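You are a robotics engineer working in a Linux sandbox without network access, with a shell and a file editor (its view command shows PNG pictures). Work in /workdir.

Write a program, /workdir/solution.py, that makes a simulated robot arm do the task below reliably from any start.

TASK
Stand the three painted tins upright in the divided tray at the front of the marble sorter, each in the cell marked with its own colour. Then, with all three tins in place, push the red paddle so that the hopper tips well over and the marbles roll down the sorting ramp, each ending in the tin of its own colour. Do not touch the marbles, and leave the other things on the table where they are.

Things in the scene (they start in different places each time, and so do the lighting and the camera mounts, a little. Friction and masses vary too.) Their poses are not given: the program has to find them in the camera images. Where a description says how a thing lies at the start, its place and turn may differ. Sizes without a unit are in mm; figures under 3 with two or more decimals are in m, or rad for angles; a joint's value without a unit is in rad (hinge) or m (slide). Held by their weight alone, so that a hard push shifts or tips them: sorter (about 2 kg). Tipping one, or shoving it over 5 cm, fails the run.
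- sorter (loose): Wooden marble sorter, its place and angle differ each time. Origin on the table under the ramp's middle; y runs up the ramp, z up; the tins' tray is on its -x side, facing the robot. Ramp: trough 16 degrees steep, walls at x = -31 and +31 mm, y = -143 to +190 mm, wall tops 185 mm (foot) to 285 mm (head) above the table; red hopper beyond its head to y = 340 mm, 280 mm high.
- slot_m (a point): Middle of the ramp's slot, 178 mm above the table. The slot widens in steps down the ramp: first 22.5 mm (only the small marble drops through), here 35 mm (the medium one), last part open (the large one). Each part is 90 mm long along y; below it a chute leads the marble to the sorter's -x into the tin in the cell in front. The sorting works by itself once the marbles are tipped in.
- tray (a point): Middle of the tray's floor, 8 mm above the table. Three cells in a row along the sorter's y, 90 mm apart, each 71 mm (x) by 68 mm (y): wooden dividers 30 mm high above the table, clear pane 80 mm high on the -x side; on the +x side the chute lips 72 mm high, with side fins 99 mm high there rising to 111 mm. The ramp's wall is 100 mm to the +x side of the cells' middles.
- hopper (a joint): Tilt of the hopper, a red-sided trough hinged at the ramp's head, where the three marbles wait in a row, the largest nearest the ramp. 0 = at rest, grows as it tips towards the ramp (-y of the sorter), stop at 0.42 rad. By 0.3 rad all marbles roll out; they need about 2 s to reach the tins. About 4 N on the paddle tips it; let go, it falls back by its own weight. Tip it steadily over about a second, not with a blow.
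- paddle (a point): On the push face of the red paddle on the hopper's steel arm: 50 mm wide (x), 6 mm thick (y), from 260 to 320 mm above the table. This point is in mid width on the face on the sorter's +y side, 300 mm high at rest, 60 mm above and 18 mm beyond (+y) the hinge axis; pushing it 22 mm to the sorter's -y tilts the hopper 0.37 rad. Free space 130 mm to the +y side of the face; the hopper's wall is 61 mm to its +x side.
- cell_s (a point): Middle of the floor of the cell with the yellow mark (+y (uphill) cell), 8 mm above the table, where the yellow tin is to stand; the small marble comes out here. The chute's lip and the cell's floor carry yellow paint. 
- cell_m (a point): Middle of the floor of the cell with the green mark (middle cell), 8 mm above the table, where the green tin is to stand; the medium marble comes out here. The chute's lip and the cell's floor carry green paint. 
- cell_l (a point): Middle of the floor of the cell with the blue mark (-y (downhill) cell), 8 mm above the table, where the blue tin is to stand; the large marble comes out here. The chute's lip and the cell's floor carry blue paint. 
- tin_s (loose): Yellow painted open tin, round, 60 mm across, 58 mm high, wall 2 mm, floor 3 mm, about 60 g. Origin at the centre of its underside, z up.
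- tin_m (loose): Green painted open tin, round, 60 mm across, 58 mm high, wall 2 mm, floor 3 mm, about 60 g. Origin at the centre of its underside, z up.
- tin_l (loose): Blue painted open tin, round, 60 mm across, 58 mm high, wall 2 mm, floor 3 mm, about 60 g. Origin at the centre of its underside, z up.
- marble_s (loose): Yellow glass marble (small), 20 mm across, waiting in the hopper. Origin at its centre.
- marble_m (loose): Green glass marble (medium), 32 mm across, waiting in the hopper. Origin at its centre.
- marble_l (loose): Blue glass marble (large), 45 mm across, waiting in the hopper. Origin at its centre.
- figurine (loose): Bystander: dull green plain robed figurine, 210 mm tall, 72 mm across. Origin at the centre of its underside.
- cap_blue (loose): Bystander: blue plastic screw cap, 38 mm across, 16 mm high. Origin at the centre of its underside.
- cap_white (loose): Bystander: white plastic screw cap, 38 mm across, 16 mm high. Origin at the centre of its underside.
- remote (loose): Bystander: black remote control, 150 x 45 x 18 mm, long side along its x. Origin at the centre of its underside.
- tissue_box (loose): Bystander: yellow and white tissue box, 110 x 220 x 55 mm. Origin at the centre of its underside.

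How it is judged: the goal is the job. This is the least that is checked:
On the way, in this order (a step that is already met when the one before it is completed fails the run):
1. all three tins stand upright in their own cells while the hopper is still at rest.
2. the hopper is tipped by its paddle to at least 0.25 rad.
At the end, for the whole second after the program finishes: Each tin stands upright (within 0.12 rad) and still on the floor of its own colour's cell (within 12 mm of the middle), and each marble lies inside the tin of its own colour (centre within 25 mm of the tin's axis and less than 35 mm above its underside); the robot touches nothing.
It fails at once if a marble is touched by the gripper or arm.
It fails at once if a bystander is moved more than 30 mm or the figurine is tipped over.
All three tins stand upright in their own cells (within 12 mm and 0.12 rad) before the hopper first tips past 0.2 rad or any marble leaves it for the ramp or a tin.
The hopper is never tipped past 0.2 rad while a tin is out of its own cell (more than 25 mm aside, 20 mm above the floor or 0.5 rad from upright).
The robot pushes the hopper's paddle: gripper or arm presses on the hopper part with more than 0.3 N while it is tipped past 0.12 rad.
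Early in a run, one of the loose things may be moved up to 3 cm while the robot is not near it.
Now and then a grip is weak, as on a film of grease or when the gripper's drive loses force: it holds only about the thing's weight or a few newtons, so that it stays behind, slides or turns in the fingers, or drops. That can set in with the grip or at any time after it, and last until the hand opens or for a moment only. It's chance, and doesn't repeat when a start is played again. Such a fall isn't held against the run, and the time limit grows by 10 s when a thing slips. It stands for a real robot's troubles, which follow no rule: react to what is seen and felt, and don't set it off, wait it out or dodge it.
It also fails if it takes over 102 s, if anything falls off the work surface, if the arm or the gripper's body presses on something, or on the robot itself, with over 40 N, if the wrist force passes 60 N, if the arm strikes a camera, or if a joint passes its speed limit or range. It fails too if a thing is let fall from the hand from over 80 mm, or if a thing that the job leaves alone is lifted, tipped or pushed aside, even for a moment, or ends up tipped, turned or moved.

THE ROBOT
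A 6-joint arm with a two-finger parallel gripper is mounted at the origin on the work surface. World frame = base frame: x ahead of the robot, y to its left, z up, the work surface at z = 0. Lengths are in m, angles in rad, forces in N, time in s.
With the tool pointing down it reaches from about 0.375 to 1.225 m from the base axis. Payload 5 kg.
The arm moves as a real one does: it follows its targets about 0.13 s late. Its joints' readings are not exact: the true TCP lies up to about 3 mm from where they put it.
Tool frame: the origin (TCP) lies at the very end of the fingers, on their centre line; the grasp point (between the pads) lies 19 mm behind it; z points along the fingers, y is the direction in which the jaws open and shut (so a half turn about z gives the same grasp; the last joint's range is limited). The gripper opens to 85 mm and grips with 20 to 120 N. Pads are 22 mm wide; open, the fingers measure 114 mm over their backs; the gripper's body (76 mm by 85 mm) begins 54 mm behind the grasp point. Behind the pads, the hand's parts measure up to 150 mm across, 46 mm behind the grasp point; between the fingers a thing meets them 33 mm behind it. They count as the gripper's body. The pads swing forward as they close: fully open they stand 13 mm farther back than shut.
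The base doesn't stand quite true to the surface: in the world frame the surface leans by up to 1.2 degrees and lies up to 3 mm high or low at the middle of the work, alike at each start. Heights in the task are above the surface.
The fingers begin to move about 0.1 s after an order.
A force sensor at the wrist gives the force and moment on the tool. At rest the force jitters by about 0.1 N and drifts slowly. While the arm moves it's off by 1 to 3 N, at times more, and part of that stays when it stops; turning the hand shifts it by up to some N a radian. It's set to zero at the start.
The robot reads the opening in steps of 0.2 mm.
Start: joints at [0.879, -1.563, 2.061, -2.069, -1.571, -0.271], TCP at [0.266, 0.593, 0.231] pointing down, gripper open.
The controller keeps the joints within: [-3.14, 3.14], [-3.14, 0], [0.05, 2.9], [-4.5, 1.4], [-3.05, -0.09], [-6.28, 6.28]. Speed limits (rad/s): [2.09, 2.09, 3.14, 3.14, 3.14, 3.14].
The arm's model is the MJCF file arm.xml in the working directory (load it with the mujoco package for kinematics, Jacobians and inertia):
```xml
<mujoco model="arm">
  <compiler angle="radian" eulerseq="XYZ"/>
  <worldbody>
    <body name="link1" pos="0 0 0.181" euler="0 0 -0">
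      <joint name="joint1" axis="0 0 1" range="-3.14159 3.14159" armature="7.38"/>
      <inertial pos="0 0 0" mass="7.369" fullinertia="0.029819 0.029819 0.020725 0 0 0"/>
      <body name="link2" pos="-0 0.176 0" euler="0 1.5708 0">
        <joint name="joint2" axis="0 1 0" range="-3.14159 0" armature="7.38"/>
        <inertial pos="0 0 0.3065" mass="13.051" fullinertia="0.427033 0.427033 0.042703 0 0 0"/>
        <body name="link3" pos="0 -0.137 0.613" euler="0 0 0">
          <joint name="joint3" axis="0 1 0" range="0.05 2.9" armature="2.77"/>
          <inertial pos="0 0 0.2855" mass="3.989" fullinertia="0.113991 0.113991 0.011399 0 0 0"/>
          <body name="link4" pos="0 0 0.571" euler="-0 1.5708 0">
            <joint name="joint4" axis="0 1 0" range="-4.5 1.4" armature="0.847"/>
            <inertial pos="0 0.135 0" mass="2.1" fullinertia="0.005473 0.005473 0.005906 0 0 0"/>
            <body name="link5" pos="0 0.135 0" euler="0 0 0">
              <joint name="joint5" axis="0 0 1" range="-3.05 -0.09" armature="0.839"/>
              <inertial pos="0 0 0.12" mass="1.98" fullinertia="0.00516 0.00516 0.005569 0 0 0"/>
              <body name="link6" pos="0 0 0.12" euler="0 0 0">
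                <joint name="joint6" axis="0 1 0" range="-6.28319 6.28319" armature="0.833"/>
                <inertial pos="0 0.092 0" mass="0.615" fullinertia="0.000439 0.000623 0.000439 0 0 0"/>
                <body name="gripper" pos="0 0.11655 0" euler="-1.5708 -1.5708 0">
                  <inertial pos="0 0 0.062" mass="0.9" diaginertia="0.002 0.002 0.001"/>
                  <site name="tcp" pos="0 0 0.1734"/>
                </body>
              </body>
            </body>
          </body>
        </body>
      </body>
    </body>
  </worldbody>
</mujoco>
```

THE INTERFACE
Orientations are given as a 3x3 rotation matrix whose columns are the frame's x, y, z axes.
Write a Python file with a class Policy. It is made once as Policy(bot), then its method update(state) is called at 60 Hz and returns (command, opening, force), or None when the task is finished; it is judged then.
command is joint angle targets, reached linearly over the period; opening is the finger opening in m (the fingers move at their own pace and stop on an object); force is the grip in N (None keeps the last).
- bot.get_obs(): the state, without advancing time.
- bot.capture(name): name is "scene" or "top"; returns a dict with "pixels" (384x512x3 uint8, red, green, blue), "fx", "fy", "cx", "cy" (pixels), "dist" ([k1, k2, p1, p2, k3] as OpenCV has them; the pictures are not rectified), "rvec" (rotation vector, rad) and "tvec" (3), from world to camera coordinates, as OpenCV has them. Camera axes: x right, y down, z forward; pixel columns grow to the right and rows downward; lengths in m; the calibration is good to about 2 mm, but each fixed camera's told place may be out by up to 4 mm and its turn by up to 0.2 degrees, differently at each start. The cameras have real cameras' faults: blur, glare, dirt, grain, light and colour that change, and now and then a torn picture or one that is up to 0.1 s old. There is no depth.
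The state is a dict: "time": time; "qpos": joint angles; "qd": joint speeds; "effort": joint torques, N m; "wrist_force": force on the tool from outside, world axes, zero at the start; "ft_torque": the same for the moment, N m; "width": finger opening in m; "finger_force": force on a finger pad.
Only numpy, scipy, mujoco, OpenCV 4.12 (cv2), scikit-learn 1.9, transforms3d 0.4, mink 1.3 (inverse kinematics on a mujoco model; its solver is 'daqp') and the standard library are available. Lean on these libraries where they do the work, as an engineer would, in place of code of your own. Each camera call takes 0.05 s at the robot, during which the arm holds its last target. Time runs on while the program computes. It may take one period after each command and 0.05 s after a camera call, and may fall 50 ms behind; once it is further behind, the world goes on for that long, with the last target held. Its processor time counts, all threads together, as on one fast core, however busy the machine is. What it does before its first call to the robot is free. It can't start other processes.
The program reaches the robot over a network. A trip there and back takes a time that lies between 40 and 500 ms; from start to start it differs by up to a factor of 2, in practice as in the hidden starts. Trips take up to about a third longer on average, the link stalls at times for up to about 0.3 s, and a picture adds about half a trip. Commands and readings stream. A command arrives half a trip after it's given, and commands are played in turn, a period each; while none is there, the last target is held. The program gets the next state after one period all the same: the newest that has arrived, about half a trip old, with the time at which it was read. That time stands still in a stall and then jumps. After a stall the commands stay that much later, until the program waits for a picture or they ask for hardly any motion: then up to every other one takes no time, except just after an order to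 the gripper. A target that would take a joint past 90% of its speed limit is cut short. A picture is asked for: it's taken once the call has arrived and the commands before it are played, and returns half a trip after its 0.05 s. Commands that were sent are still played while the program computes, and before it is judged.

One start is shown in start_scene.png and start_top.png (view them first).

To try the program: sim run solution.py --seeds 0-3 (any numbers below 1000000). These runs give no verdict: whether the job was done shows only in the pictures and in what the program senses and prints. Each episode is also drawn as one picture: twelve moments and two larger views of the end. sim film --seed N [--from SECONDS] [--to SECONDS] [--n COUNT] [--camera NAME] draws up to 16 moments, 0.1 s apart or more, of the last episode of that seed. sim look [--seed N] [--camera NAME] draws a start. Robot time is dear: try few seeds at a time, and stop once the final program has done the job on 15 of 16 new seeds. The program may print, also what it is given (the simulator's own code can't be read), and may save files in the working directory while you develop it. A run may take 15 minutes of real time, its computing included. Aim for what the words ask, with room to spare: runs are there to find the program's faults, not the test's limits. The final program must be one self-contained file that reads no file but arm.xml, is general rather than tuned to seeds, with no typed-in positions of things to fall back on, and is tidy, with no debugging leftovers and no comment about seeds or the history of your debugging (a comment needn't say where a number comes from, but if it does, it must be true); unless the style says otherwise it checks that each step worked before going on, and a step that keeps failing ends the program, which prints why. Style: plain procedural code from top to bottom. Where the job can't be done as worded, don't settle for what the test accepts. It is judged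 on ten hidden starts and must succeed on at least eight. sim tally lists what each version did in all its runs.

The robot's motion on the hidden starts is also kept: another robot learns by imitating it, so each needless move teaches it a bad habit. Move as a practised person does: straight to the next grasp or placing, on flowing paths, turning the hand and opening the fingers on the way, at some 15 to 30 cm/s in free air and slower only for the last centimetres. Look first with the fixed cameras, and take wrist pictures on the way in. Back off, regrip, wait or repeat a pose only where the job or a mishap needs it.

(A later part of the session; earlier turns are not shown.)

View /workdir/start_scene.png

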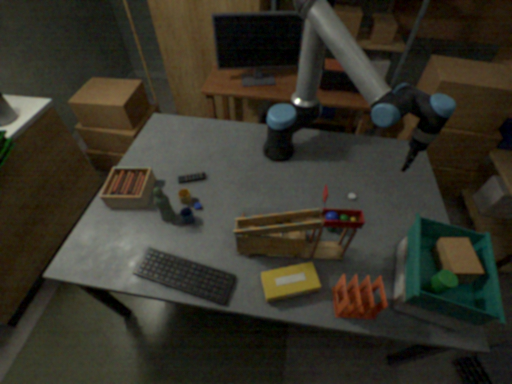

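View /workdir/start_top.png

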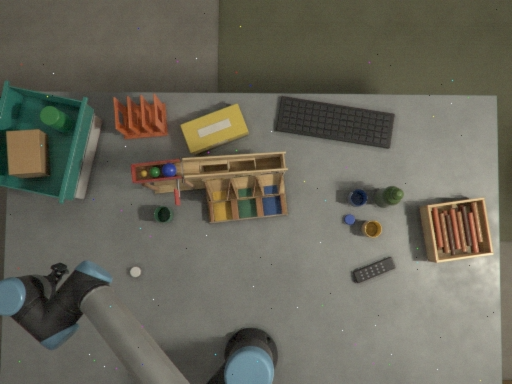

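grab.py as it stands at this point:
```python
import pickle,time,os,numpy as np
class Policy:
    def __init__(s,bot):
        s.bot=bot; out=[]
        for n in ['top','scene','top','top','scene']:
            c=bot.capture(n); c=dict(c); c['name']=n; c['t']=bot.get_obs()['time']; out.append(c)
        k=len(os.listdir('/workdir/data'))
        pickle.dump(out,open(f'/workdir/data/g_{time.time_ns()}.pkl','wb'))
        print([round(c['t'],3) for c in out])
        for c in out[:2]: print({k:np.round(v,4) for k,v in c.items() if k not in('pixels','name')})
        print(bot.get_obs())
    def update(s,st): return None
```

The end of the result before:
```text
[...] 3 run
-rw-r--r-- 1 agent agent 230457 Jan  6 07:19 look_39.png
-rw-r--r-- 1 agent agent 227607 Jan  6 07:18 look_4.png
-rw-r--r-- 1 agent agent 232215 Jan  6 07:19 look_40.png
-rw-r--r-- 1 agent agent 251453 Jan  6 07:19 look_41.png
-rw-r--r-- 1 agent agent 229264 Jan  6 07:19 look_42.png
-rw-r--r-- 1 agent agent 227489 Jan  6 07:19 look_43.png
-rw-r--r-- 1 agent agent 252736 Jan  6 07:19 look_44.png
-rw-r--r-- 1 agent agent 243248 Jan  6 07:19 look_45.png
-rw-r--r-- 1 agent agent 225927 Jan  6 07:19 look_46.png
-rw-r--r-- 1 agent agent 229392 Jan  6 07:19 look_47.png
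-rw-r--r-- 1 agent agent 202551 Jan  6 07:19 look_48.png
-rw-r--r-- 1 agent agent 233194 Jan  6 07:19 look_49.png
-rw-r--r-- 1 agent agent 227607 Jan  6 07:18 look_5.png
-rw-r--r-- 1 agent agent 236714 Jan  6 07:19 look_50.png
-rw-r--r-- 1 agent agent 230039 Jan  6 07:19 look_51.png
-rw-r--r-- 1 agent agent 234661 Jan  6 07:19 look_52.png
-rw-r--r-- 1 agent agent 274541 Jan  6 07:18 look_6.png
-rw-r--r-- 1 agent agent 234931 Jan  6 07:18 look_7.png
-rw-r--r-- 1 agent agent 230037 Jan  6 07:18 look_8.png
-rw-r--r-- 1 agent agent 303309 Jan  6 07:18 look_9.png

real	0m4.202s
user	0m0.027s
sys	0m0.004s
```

```bash
cd /workdir; rm data/*; cat > grab.py <<'E'
import pickle,time,os,numpy as np
class Policy:
    def __init__(s,bot):
        out=[]
        for n in ['top','top','scene']:
            c=dict(bot.capture(n)); c['name']=n; c['t']=bot.get_obs()['time']; out.append(c)
        k=time.time_ns()
        pickle.dump(out,open(f'/workdir/data/g_{k}.pkl','wb'))
        print('FILE',k,[round(c['t'],3) for c in out])
    def update(s,st): return None
E
sim run grab.py --seeds 0-23 > grab.log; cat > ren.py <<'E'
import re,os,sys
seed=None
for l in open(sys.argv[1]):
    m=re.match(r'seed (\d+)',l)
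    if m: seed=m.group(1)
    m=re.search(r'FILE (\d+)',l)
    if m and os.path.exists(f'data/g_{m.group(1)}.pkl'): os.rename(f'data/g_{m.group(1)}.pkl',f'data/s{seed}.pkl')
E
python ren.py grab.log; grep FILE grab.log; ls data
cat > dev.py <<'E'
import pickle,numpy as np,cv2
def load(s): return pickle.load(open(f'/workdir/data/s{s}.pkl','rb'))
def K(c): return np.array([[c['fx'],0,c['cx']],[0,c['fy'],c['cy']],[0,0,1]])
def proj(c,P): return cv2.projectPoints(np.asarray(P,float).reshape(-1,3),np.array(c['rvec']),np.array(c['tvec']),K(c),np.array(c['dist']))[0].reshape(-1,2)
def campos(c):
    R=cv2.Rodrigues(np.array(c['rvec']))[0]; return -R.T@np.array(c['tvec'])
def back(c,uv,z):
    R=cv2.Rodrigues(np.array(c['rvec']))[0]; n=cv2.undistortPoints(np.array(uv,float).reshape(-1,1,2),K(c),np.array(c['dist'])).reshape(-1,2)
    d=np.c_[n,np.ones(len(n))]@R; o=campos(c); return o+d*((z-o[2])/d[:,2])[:,None]
E
python -c "
from dev import *
for s in range(6): d=load(s); print(campos(d[0]).round(3),campos(d[2]).round(3))
d=load(14)[0]; print(back(d,[[181,207]],.058),back(d,[[180,204]],.32),back(d,[[179,188]],.32))
d=load(13)[0]; print(back(d,[[350,196]],.058),back(d,[[385,201]],.19))
"
```

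```text
    FILE 1799220063839300331 [0.192, 0.433, 0.692]
    FILE 1799220063790043807 [0.183, 0.425, 0.667]
    FILE 1799220063393682800 [0.125, 0.308, 0.467]
    FILE 1799220063712829248 [0.167, 0.392, 0.625]
    FILE 1799220067341171254 [0.125, 0.292, 0.458]
    FILE 1799220067612219995 [0.158, 0.358, 0.583]
    FILE 1799220067683103720 [0.15, 0.333, 0.525]
    FILE 1799220068063877804 [0.158, 0.383, 0.6]
    FILE 1799220071207349820 [0.133, 0.308, 0.475]
    FILE 1799220071264260369 [0.133, 0.292, 0.458]
    FILE 1799220071968298971 [0.133, 0.3, 0.467]
    FILE 1799220072698647333 [0.167, 0.383, 0.6]
    FILE 1799220075023838156 [0.15, 0.342, 0.55]
    FILE 1799220075231986477 [0.158, 0.358, 0.567]
    FILE 1799220076441074518 [0.142, 0.317, 0.483]
    FILE 1799220076742991635 [0.158, 0.358, 0.567]
    FILE 1799220079059953968 [0.175, 0.417, 0.658]
    FILE 1799220079096478054 [0.158, 0.358, 0.558]
    FILE 1799220079991802730 [0.133, 0.308, 0.483]
    FILE 1799220080636327742 [0.133, 0.317, 0.492]
    FILE 1799220082992323495 [0.133, 0.292, 0.45]
    FILE 1799220082823058692 [0.15, 0.333, 0.533]
    FILE 1799220083889538542 [0.183, 0.425, 0.675]
    FILE 1799220084528015288 [0.133, 0.3, 0.475]
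s0.pkl
s1.pkl
s10.pkl
s11.pkl
s12.pkl
s13.pkl
s14.pkl
s15.pkl
s16.pkl
s17.pkl
s18.pkl
s19.pkl
s2.pkl
s20.pkl
s21.pkl
s22.pkl
s23.pkl
s3.pkl
s4.pkl
s5.pkl
s6.pkl
s7.pkl
s8.pkl
s9.pkl
[ 0.465 -0.025  1.79 ] [1.212 0.101 1.106]
[ 0.451 -0.014  1.813] [1.214 0.079 1.07 ]
[0.46  0.004 1.816] [1.232 0.106 1.094]
[ 0.474 -0.013  1.817] [1.23  0.09  1.095]
[ 0.451 -0.027  1.818] [1.228 0.115 1.093]
[ 0.46  -0.002  1.804] [1.217 0.088 1.093]
[[0.50150977 0.23142053 0.058     ]] [[0.50744629 0.19764732 0.32      ]] [[0.55573746 0.20189313 0.32      ]]
[[ 0.56575893 -0.36255038  0.058     ]] [[ 0.54189501 -0.45313935  0.19      ]]
```

```bash
cd /workdir; cat >> dev.py <<'E'
def ortho(c,img,xs,ys,z,pose=(0,0,0),interp=cv2.INTER_CUBIC):
    X,Y=np.meshgrid(xs,ys,indexing='ij'); co,si=np.cos(pose[2]),np.sin(pose[2])
    P=np.stack([pose[0]+co*X-si*Y,pose[1]+si*X+co*Y,np.full_like(X,z)],-1).reshape(-1,3)
    R=cv2.Rodrigues(np.array(c['rvec']))[0]; p=P@R.T+c['tvec']; n=p[:,:2]/p[:,2:]; n=n*(1+c['dist'][0]*(n**2).sum(1))[:,None]
    uv=(n*c['fx']+[c['cx'],c['cy']]).reshape(*X.shape,2).astype(np.float32)
    return cv2.remap(img,uv[...,0],uv[...,1],interp)
E
python -c "
from dev import *
T=[]
for s in range(24):
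    d=load(s); im=d[0]['pixels'][...,::-1].copy()
    o=ortho(d[0],im,np.arange(.75,.3,-.002),np.arange(.42,-.55,-.002),.05)
    o=np.clip(o*(130/np.median(o)),0,255).astype(np.uint8)
    cv2.putText(o,str(s),(3,15),0,.5,(255,255,255)); T.append(o)
cv2.imwrite('/tmp/a.png',np.vstack([np.hstack(T[i:i+4]) for i in range(0,24,4)]))
T=[]
for s in [1,12,18,7]:
    d=load(s); im=(d[0]['pixels'].astype(np.float32)+d[1]['pixels'])[...,::-1]/2
    T.append(ortho(d[0],im.copy(),np.arange(.78,.45,-.0007),np.arange(.42,-.22,-.0007),.02))
cv2.imwrite('/tmp/b.png',np.vstack([np.hstack(T[i:i+2]) for i in range(0,4,2)]))
"
```

View /tmp/a.png

View /tmp/b.png

```text
[ WARN:0@0.749] global loadsave.cpp:1063 imwrite_ Unsupported depth image for selected encoder is fallbacked to CV_8U.
```

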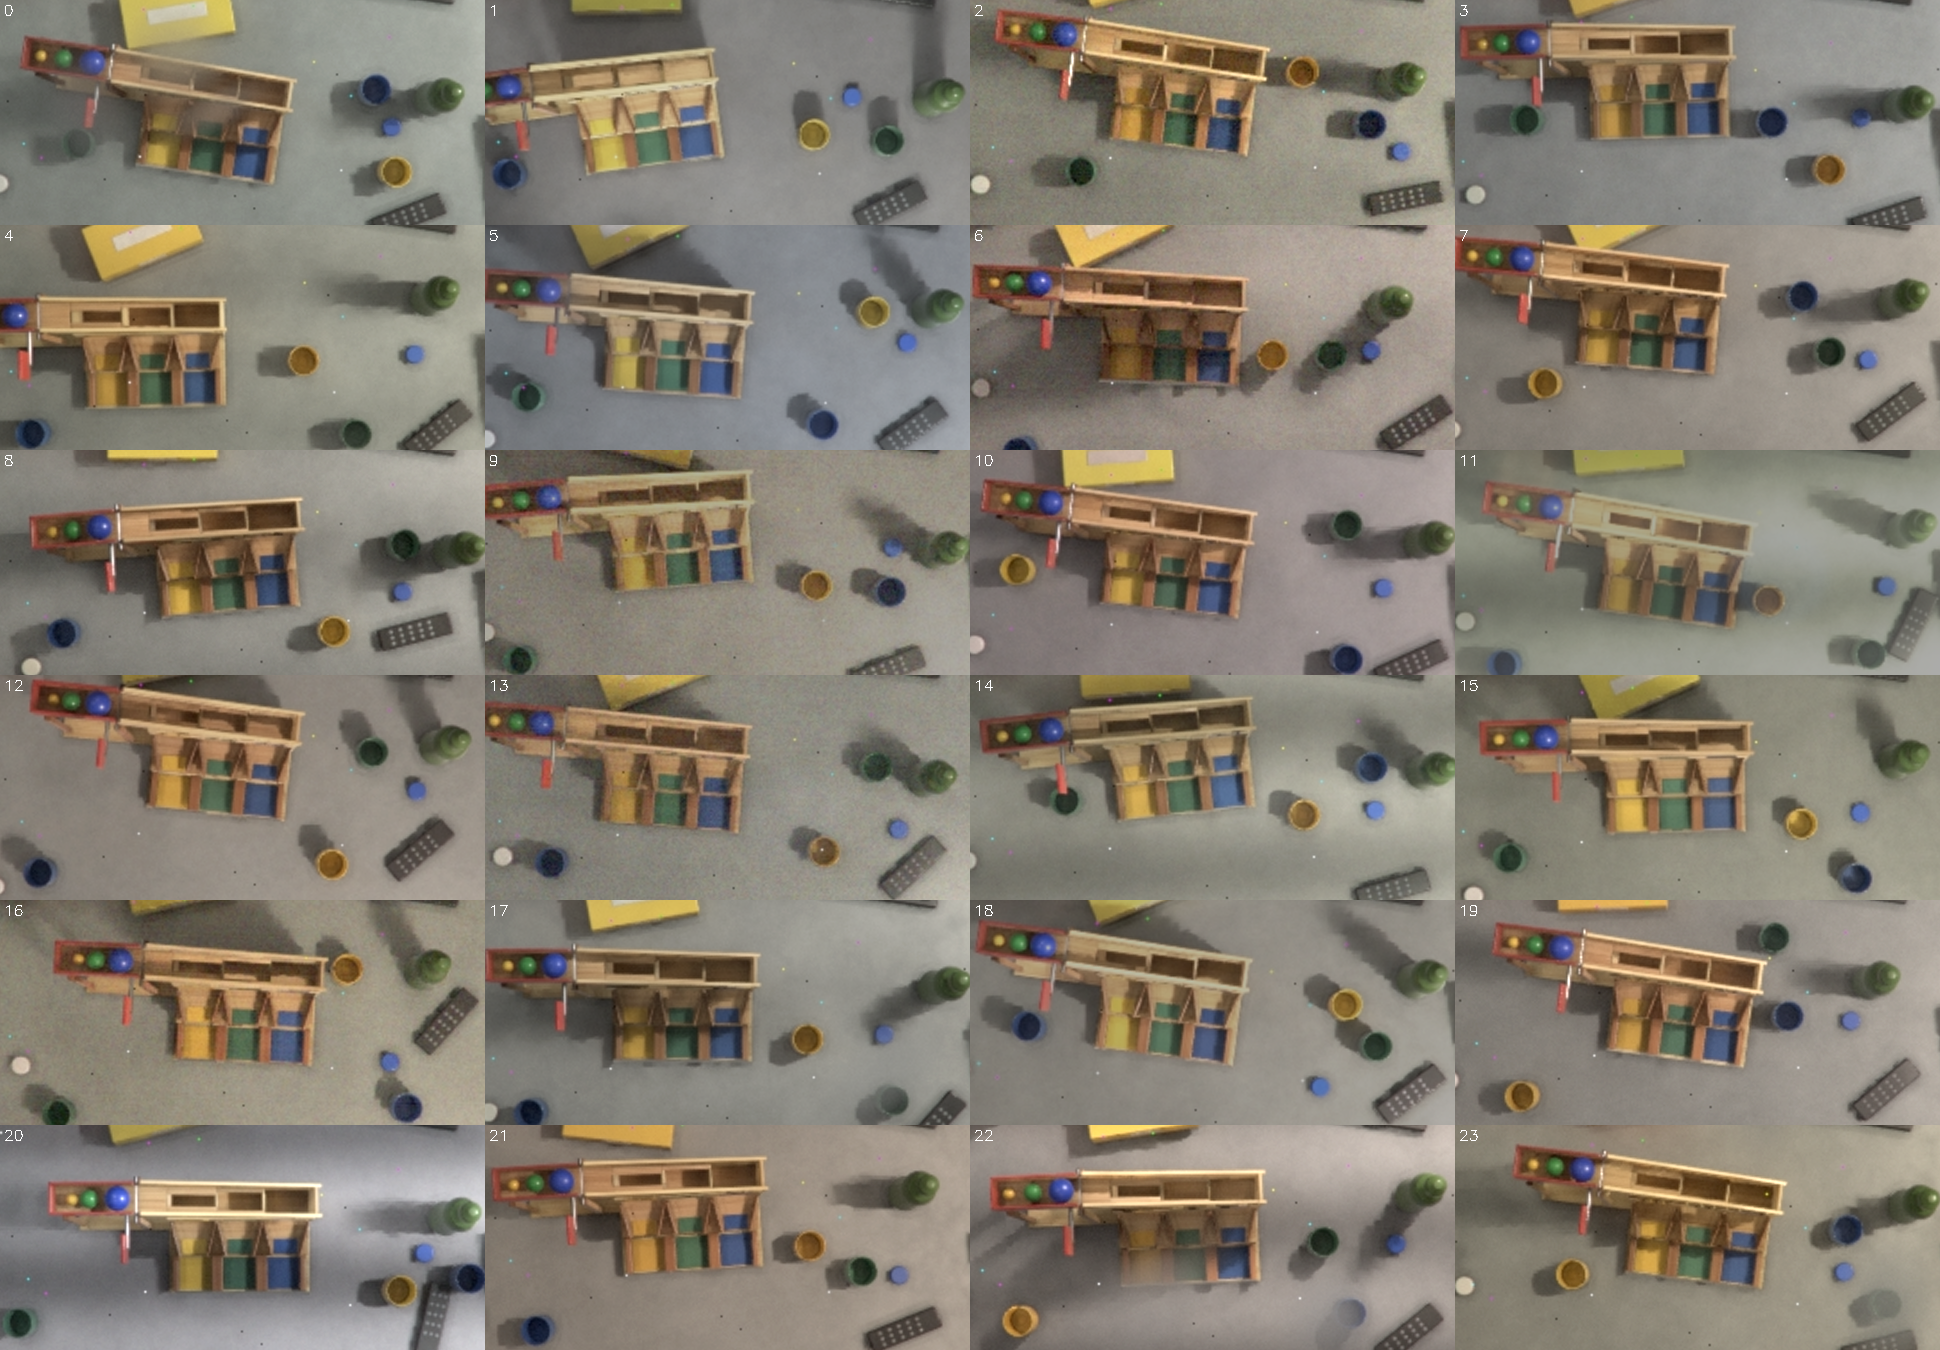

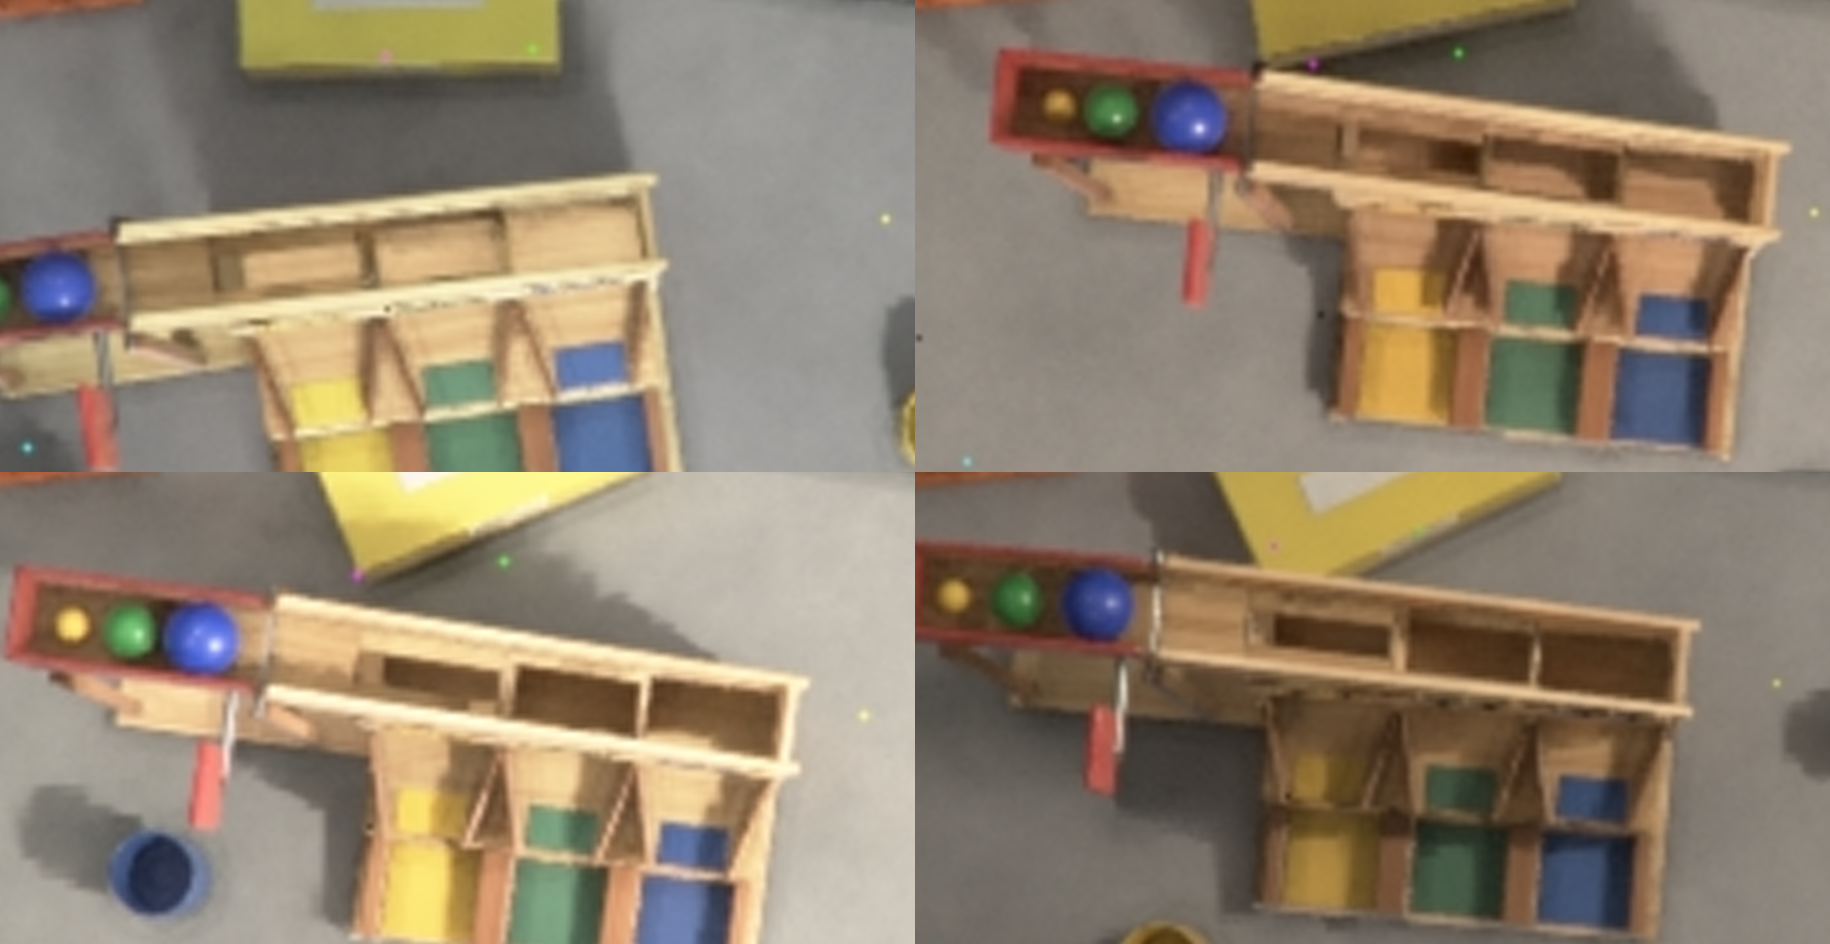

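```bash
cd /workdir; python -c "
from dev import *
L={0:[(172,228),(339,197),(351,243)],1:[(146,245),(316,220),(357,222)],6:[(153,274),(296,221),(329,221)],9:[(151,269),(316,223),(356,224)],11:[(163,266),(309,230),(366,259)],14:[(182,207),(314,218),(353,193)],17:[(161,259),(316,221),(363,255)],22:[(161,257),(333,210),(349,251)],23:[(195,223),(348,201),(364,243)],13:[(169,251),(321,243),(350,196)]}
R=[]
for s,ps in L.items():
    d=load(s); im=d[0]['pixels'][...,::-1]; r=[]
    for u,v in ps:
        p=im[v-18:v+18,u-18:u+18].astype(float); r.append(cv2.resize(np.clip(p*140/np.median(p),0,255).astype(np.uint8),None,fx=8,fy=8,interpolation=cv2.INTER_NEAREST))
    R.append(np.hstack(r))
cv2.imwrite('/tmp/a.png',np.vstack([np.hstack(R[i:i+2]) for i in range(0,10,2)]))
T=[cv2.resize(load(s)[2]['pixels'][140:290,130:390,::-1],None,fx=2.4,fy=2.4,interpolation=cv2.INTER_CUBIC) for s in [0,6,9,11,17,22,23,13,16]]
cv2.imwrite('/tmp/b.png',np.vstack([np.hstack(T[i:i+3]) for i in range(0,9,3)]))
for s in range(24):
    d=load(s); a,b=d[0]['pixels'].astype(float),d[1]['pixels'].astype(float); print(s,np.median(a[260:320,270:400],(0,1)),np.median(b[260:320,270:400],(0,1)),(a-b)[260:320,270:400].std((0,1)).round(1))
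"
```

View /tmp/a.png

View /tmp/b.png

```text
0 [131. 135. 128.] [131. 135. 128.] [1.5 1.5 1.5]
1 [178. 177. 174.] [178. 177. 174.] [1.4 1.4 1.4]
2 [126. 122. 110.] [126. 123. 111.] [5.7 5.7 5.3]
3 [140. 141. 137.] [140. 140. 137.] [1.7 1.7 1.7]
4 [127. 127. 117.] [126. 127. 116.] [7.5 7.5 6.9]
5 [176. 181. 188.] [176. 181. 188.] [1.3 1.4 1.3]
6 [121. 113. 105.] [125. 117. 109.] [5.5 5.4 5.2]
7 [140. 133. 125.] [140. 133. 125.] [1.5 1.5 1.5]
8 [109. 108. 102.] [115. 113. 107.] [7.4 7.3 6.9]
9 [225. 218. 200.] [225. 218. 201.] [4.9 5.6 5.6]
10 [149. 139. 137.] [149. 139. 137.] [1.7 1.7 1.7]
11 [227. 229. 212.] [231. 234. 218.] [8.9 8.6 9.9]
12 [186. 177. 165.] [186. 177. 165.] [1.7 1.8 1.7]
13 [134. 132. 123.] [134. 132. 123.] [3.5 3.7 3.5]
14 [171. 170. 157.] [158. 157. 145.] [22.3 22.1 20.6]
15 [151. 148. 132.] [150. 148. 132.] [1.6 1.6 1.6]
16 [173. 164. 145.] [173. 165. 146.] [3.7 3.9 3.6]
17 [131. 131. 124.] [133. 133. 127.] [6.7 6.6 6.4]
18 [220. 215. 203.] [220. 215. 203.] [1.3 1.4 1.4]
19 [125. 120. 113.] [125. 120. 114.] [1.5 1.5 1.5]
20 [134. 134. 137.] [122. 122. 125.] [37.4 37.3 38.1]
21 [138. 128. 118.] [139. 129. 118.] [2.3 2.2 2.1]
22 [108. 102.  98.] [108. 102.  98.] [9.3 8.8 8.5]
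23 [123. 118. 105.] [123. 118. 105.] [1.5 1.5 1.5]
```

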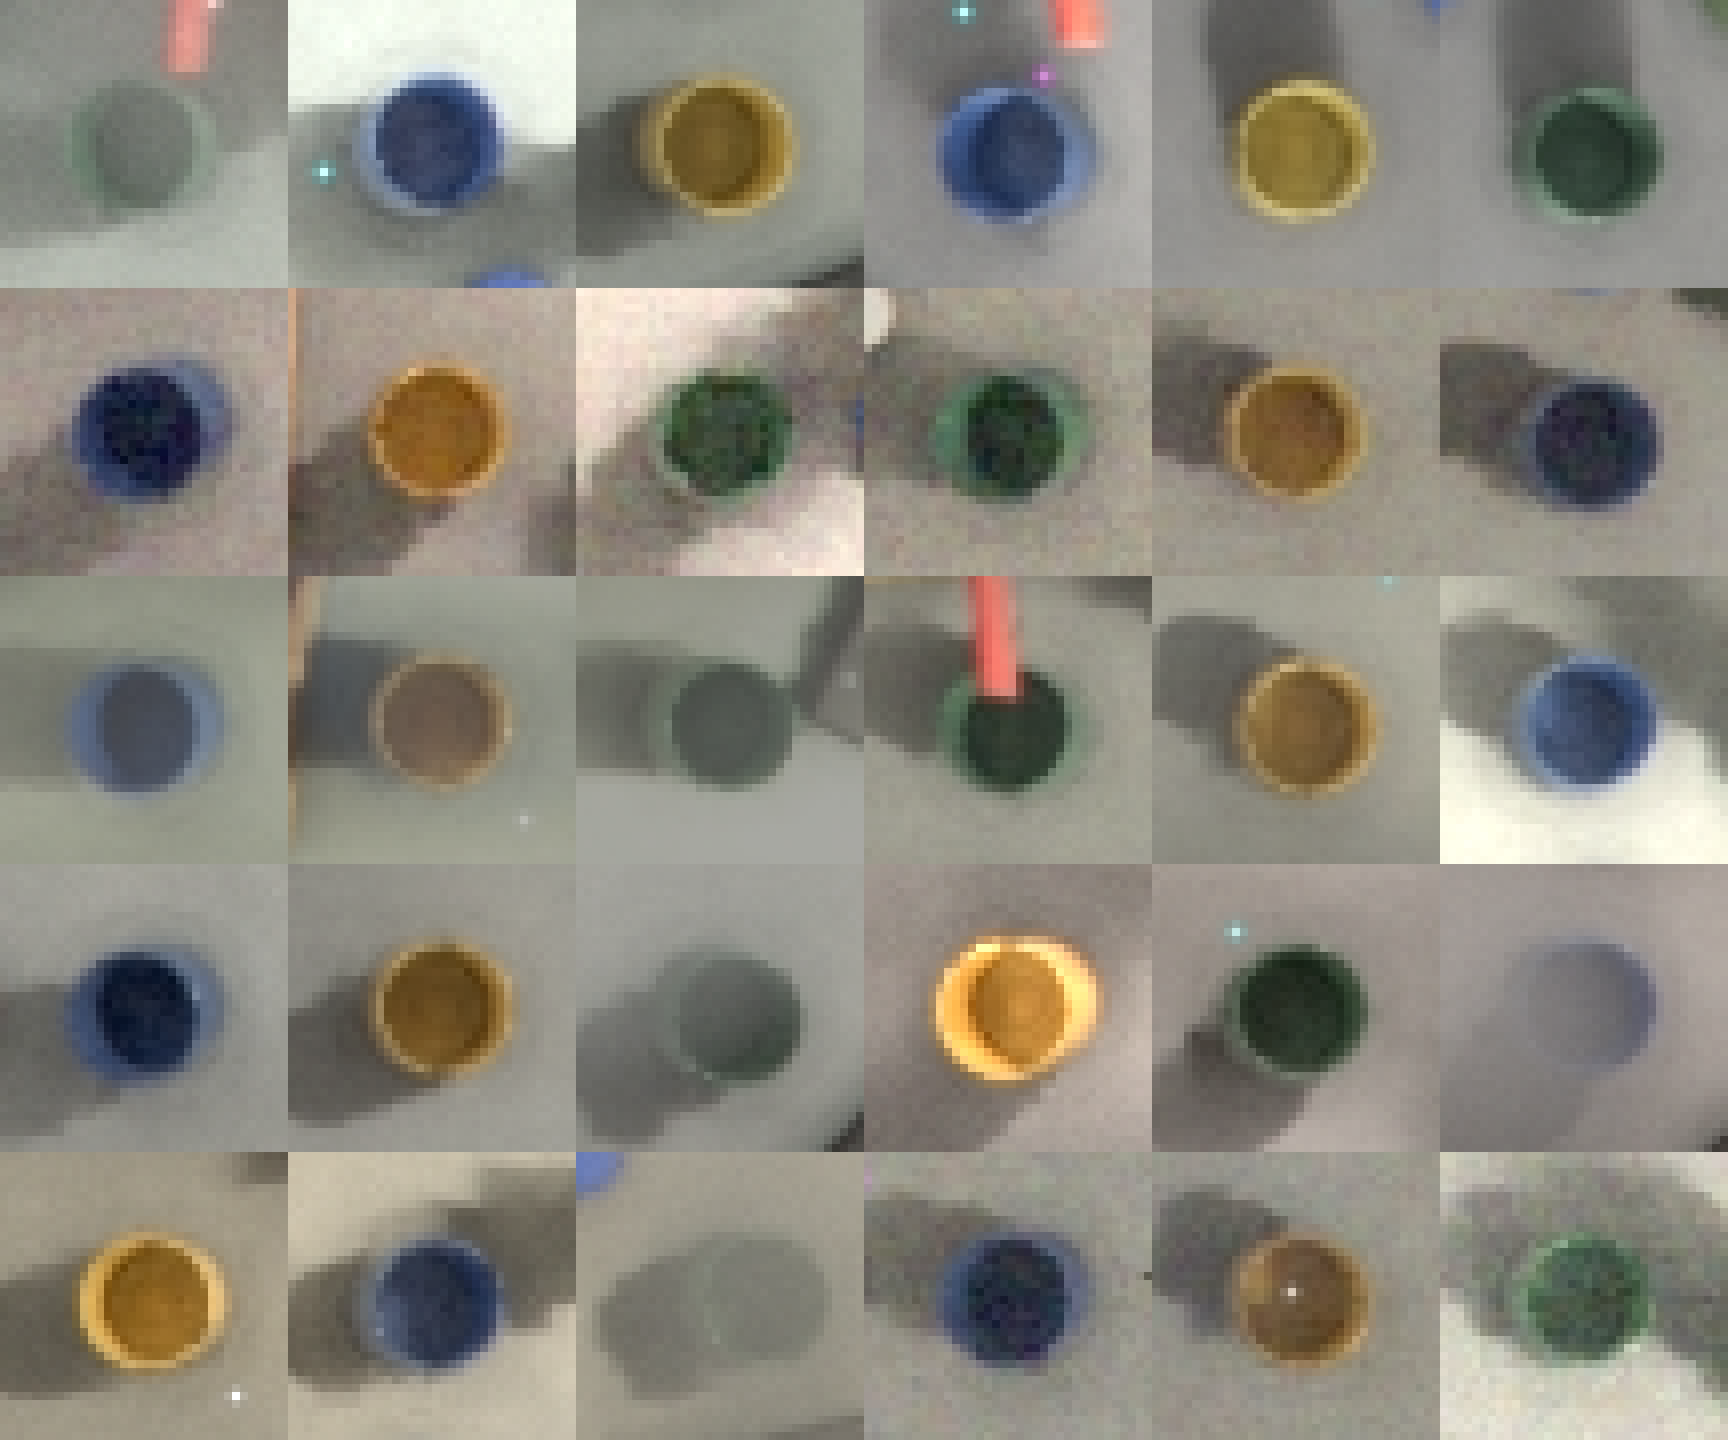

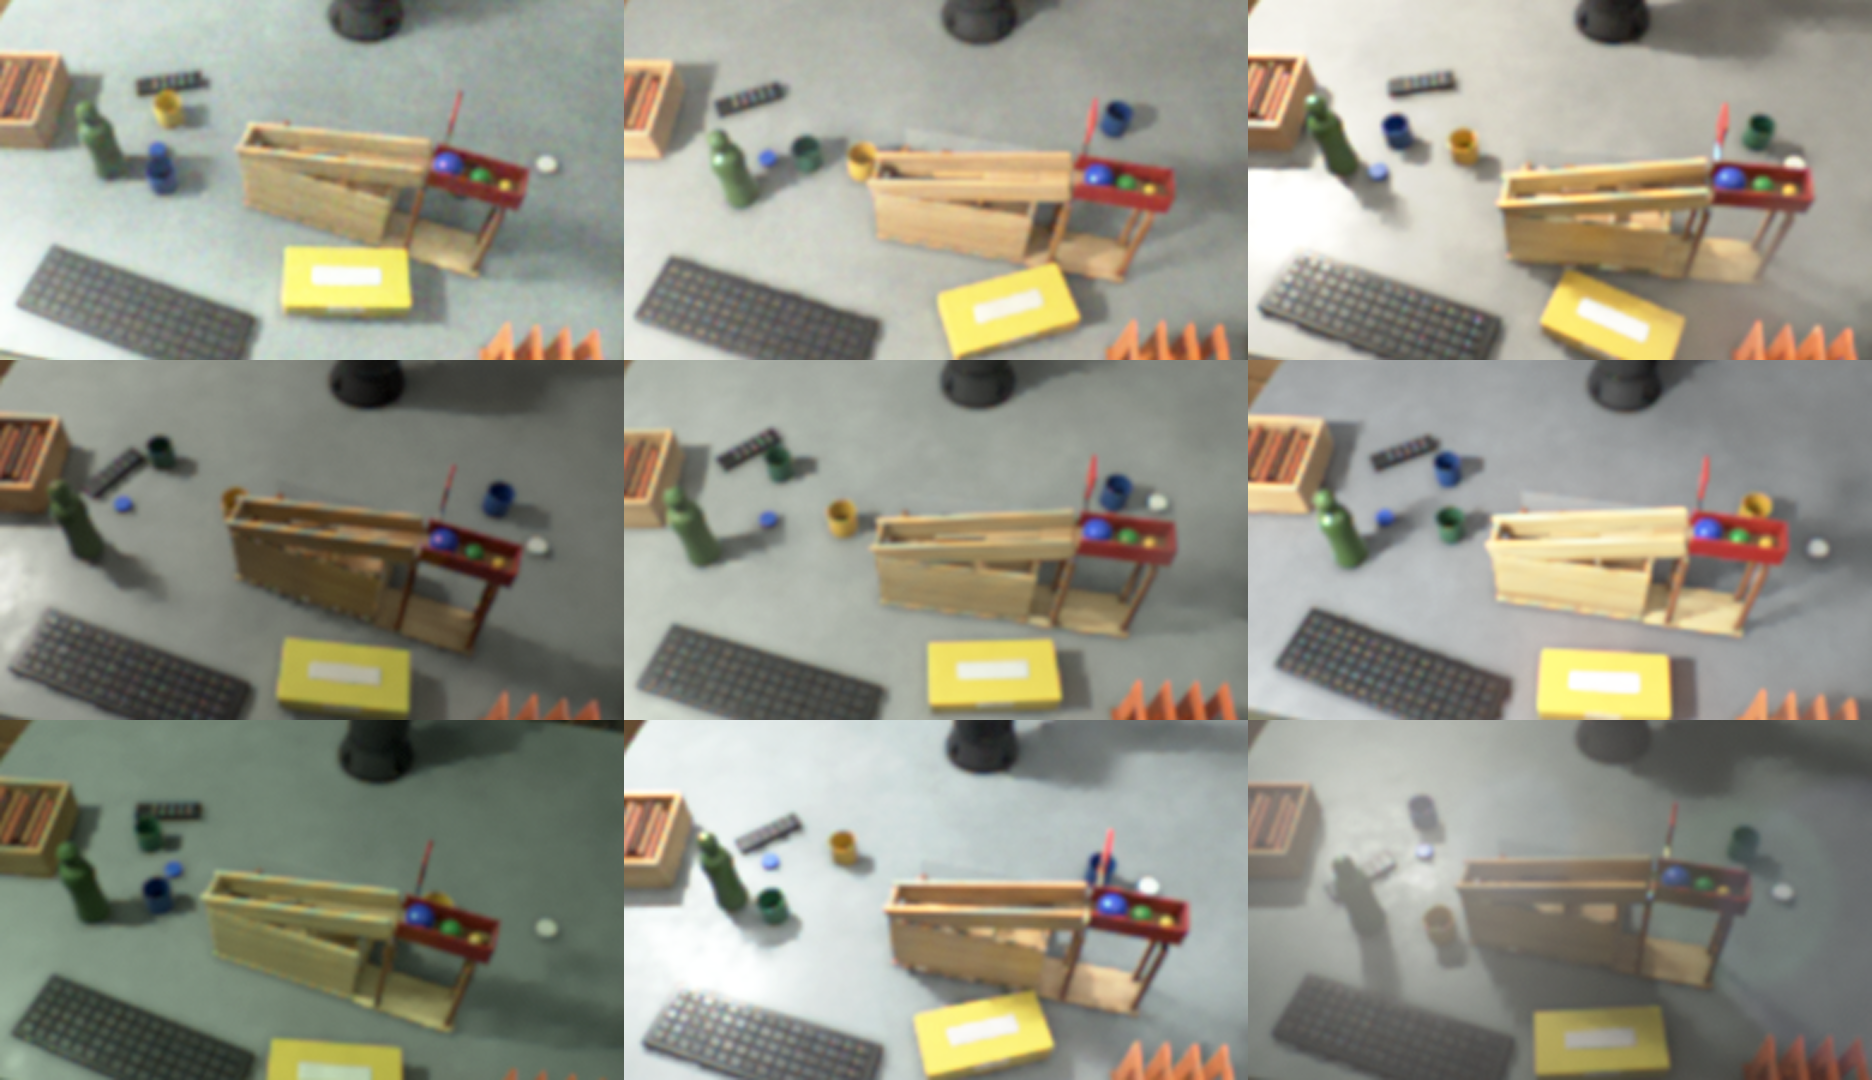

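```bash
cd /workdir; cat > probe.py <<'E'
import pickle,time,numpy as np,mujoco
from scipy.spatial.transform import Rotation as Rot
M=mujoco.MjModel.from_xml_path('arm.xml'); D=mujoco.MjData(M)
def fk(q):
    D.qpos[:]=q; mujoco.mj_kinematics(M,D); mujoco.mj_comPos(M,D); return D.site_xpos[0].copy(),D.site_xmat[0].reshape(3,3).copy()
def ik(p,R,q):
    q=q.copy(); J=np.zeros((6,6))
    for _ in range(8):
        a,A=fk(q); e=np.r_[p-a,Rot.from_matrix(R@A.T).as_rotvec()]
        if abs(e).max()<1e-6: break
        mujoco.mj_jacSite(M,D,J[:3],J[3:],0); q+=np.linalg.solve(J,e)
    return q
def ori(yaw,tilt): return Rot.from_euler('ZY',[yaw,np.pi-tilt]).as_matrix()
class Policy:
    def __init__(s,bot):
        s.bot=bot; s.st=bot.get_obs(); s.q=np.array(s.st['qpos']); s.log=[]; s.pics=[]; s.w=.085; s.g=s.run()
    def update(s,st):
        s.st=st; s.log.append((s.q.copy(),s.w,dict(st)))
        try: next(s.g)
        except StopIteration:
            pickle.dump((s.log,s.pics),open(f'data/p_{time.time_ns()}.pkl','wb')); return None
        return s.q,s.w,40
    def go(s,p,R,v=.3):
        a,A=fk(s.q); r=Rot.from_matrix(R@A.T).as_rotvec(); n=int(60*max(.5,1.5*np.linalg.norm(p-a)/v,1.3*np.linalg.norm(r)))
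        for i in range(1,n+1):
            u=i/n; u=u*u*(3-2*u); s.q=ik(a+u*(p-a),Rot.from_rotvec(u*r).as_matrix()@A,s.q); yield
    def wait(s,t):
        for _ in range(int(t*60)): yield
    def pic(s):
        yield from s.wait(.35)
        c=dict(s.bot.capture('top')); c['q']=np.array(s.bot.get_obs()['qpos']); s.pics.append(c)
    def run(s):
        print(fk(s.q)); yield from s.pic(); s.w=0
        for x,y in [(.30,.45),(.36,.15),(.30,-.25),(.50,-.58),(.72,-.27)]:
            R=ori(0,0)
            if y==-.58: x,y=.25,-.5
            if x>.7: 
                yield from s.go(np.array([.3,-.3,.3]),R); yield from s.go(np.array([x,y,.3]),R)
            yield from s.go(np.array([x,y,.07]),R); yield from s.go(np.array([x,y,.018]),R); yield from s.pic()
            f0=np.array(s.st['wrist_force']); z=.018
            while z>-.02 and s.st['wrist_force'][2]-f0[2]<2.5:
                z-=.006/60; s.q=ik(np.array([x,y,z]),R,s.q); yield
            print('touch',fk(s.st['qpos'])[0].round(4),z,s.st['wrist_force']-f0)
            yield from s.go(np.array([x,y,.07]),R)
        yield from s.go(np.array([x,y,.36]),R)
        s.w=.06
        for x,y,z,yaw,t in [(.52,-.2,.34,0,.2),(.42,-.1,.13,0,.14),(.42,0,.13,0,.3),(.42,.1,.13,0,.5),(.40,.25,.13,-.8,.45),(.40,.1,.13,.8,.3),(.40,-.15,.13,1.57,.3),(.40,-.3,.13,-1.,.3)]:
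            yield from s.go(np.array([x,y,z]),ori(yaw,t)); yield from s.pic()
E
python -c "
from probe import *
from dev import *
p,R=fk(np.array([0.879, -1.563, 2.061, -2.069, -1.571, -0.271])); print(p,R.round(2)); print(ori(0,.2).round(2))
d=load(7)[0]; im=d['pixels'][...,::-1].copy()
for u in proj(d,[[.30,.45,0],[.36,.15,0],[.3,-.25,0],[.25,-.5,0],[.72,-.27,0]]): cv2.circle(im,tuple(u.astype(int)),4,(0,0,255))
d=load(4)[0]; i2=d['pixels'][...,::-1].copy()
for u in proj(d,[[.30,.45,0],[.36,.15,0],[.3,-.25,0],[.25,-.5,0],[.72,-.27,0]]): cv2.circle(i2,tuple(u.astype(int)),4,(0,0,255))
cv2.imwrite('/tmp/a.png',np.hstack([im,i2]))"
```

View /tmp/a.png

```text
[0.26569571 0.59341614 0.23130384] [[ 0.41  0.91  0.  ]
 [ 0.91 -0.41  0.  ]
 [ 0.    0.   -1.  ]]
[[-0.98  0.    0.2 ]
 [ 0.    1.    0.  ]
 [-0.2   0.   -0.98]]
```

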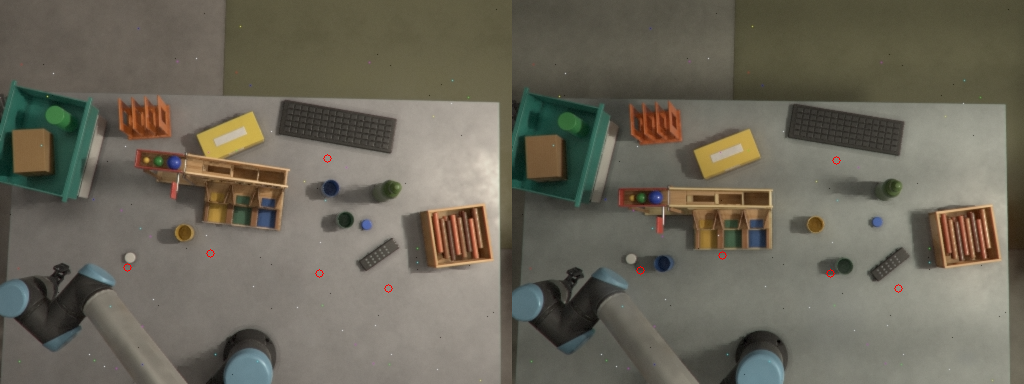

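```bash
cd /workdir; sed -i "s/\[(.30,.45)/[(.23,.45)/; s/return Rot.from_euler('ZY',\[yaw,np.pi-tilt\]).as_matrix()/return Rot.from_euler('ZYX',[yaw,-tilt,np.pi]).as_matrix()/; s/(.40,.25,.13,-.8,.45)/(.36,.25,.13,-.8,.45)/" probe.py; sim run probe.py --seeds 7; sim run probe.py --seeds 14; ls data/p_* pics | grep -v look
```

```text
seed 7: stopped at 7.29 s: the force at the wrist passed 60 N (7.29 s)
  peaks (forces smoothed over 0.04 s; joint_speed as a share of its limit): {'wrist_N': 61.7, 'joint_speed': 0.32}
  printed:
    (array([0.26554011, 0.59331504, 0.23134149]), array([[ 4.08478260e-01,  9.12768046e-01,  7.29663008e-05],
           [ 9.12768042e-01, -4.08478266e-01,  8.73939543e-05],
           [ 1.09575557e-04,  3.09027771e-05, -9.99999994e-01]]))
    touch [ 0.23    0.45   -0.0048] -0.0062999999999999515 [-2.06927966 -2.46502293  7.8630151 ]
seed 7 drawn, picture: /workdir/pics/film_28_7.png
1 run
seed 14: stopped at 13.89 s: the force at the wrist passed 60 N (13.89 s)
  peaks (forces smoothed over 0.04 s; joint_speed as a share of its limit): {'wrist_N': 61.56, 'joint_speed': 0.37}
  printed:
    (array([0.26554128, 0.59332718, 0.23135476]), array([[ 4.08498675e-01,  9.12758912e-01,  4.63528534e-05],
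           [ 9.12758905e-01, -4.08498677e-01,  1.11523372e-04],
           [ 1.20729031e-04, -3.24816985e-06, -9.99999993e-01]]))
    touch [ 0.23    0.45   -0.0048] -0.006099999999999951 [-2.24364765 -2.05266196  7.84799785]
    touch [ 0.36    0.15   -0.0022] -0.003499999999999946 [-0.51125481 -0.48115825  2.596327  ]
seed 14 drawn, picture: /workdir/pics/film_29_14.png
1 run
pics:
film_28_7.png
film_29_14.png
ls: cannot access 'data/p_*': No such file or directory
```

View /workdir/pics/film_29_14.png

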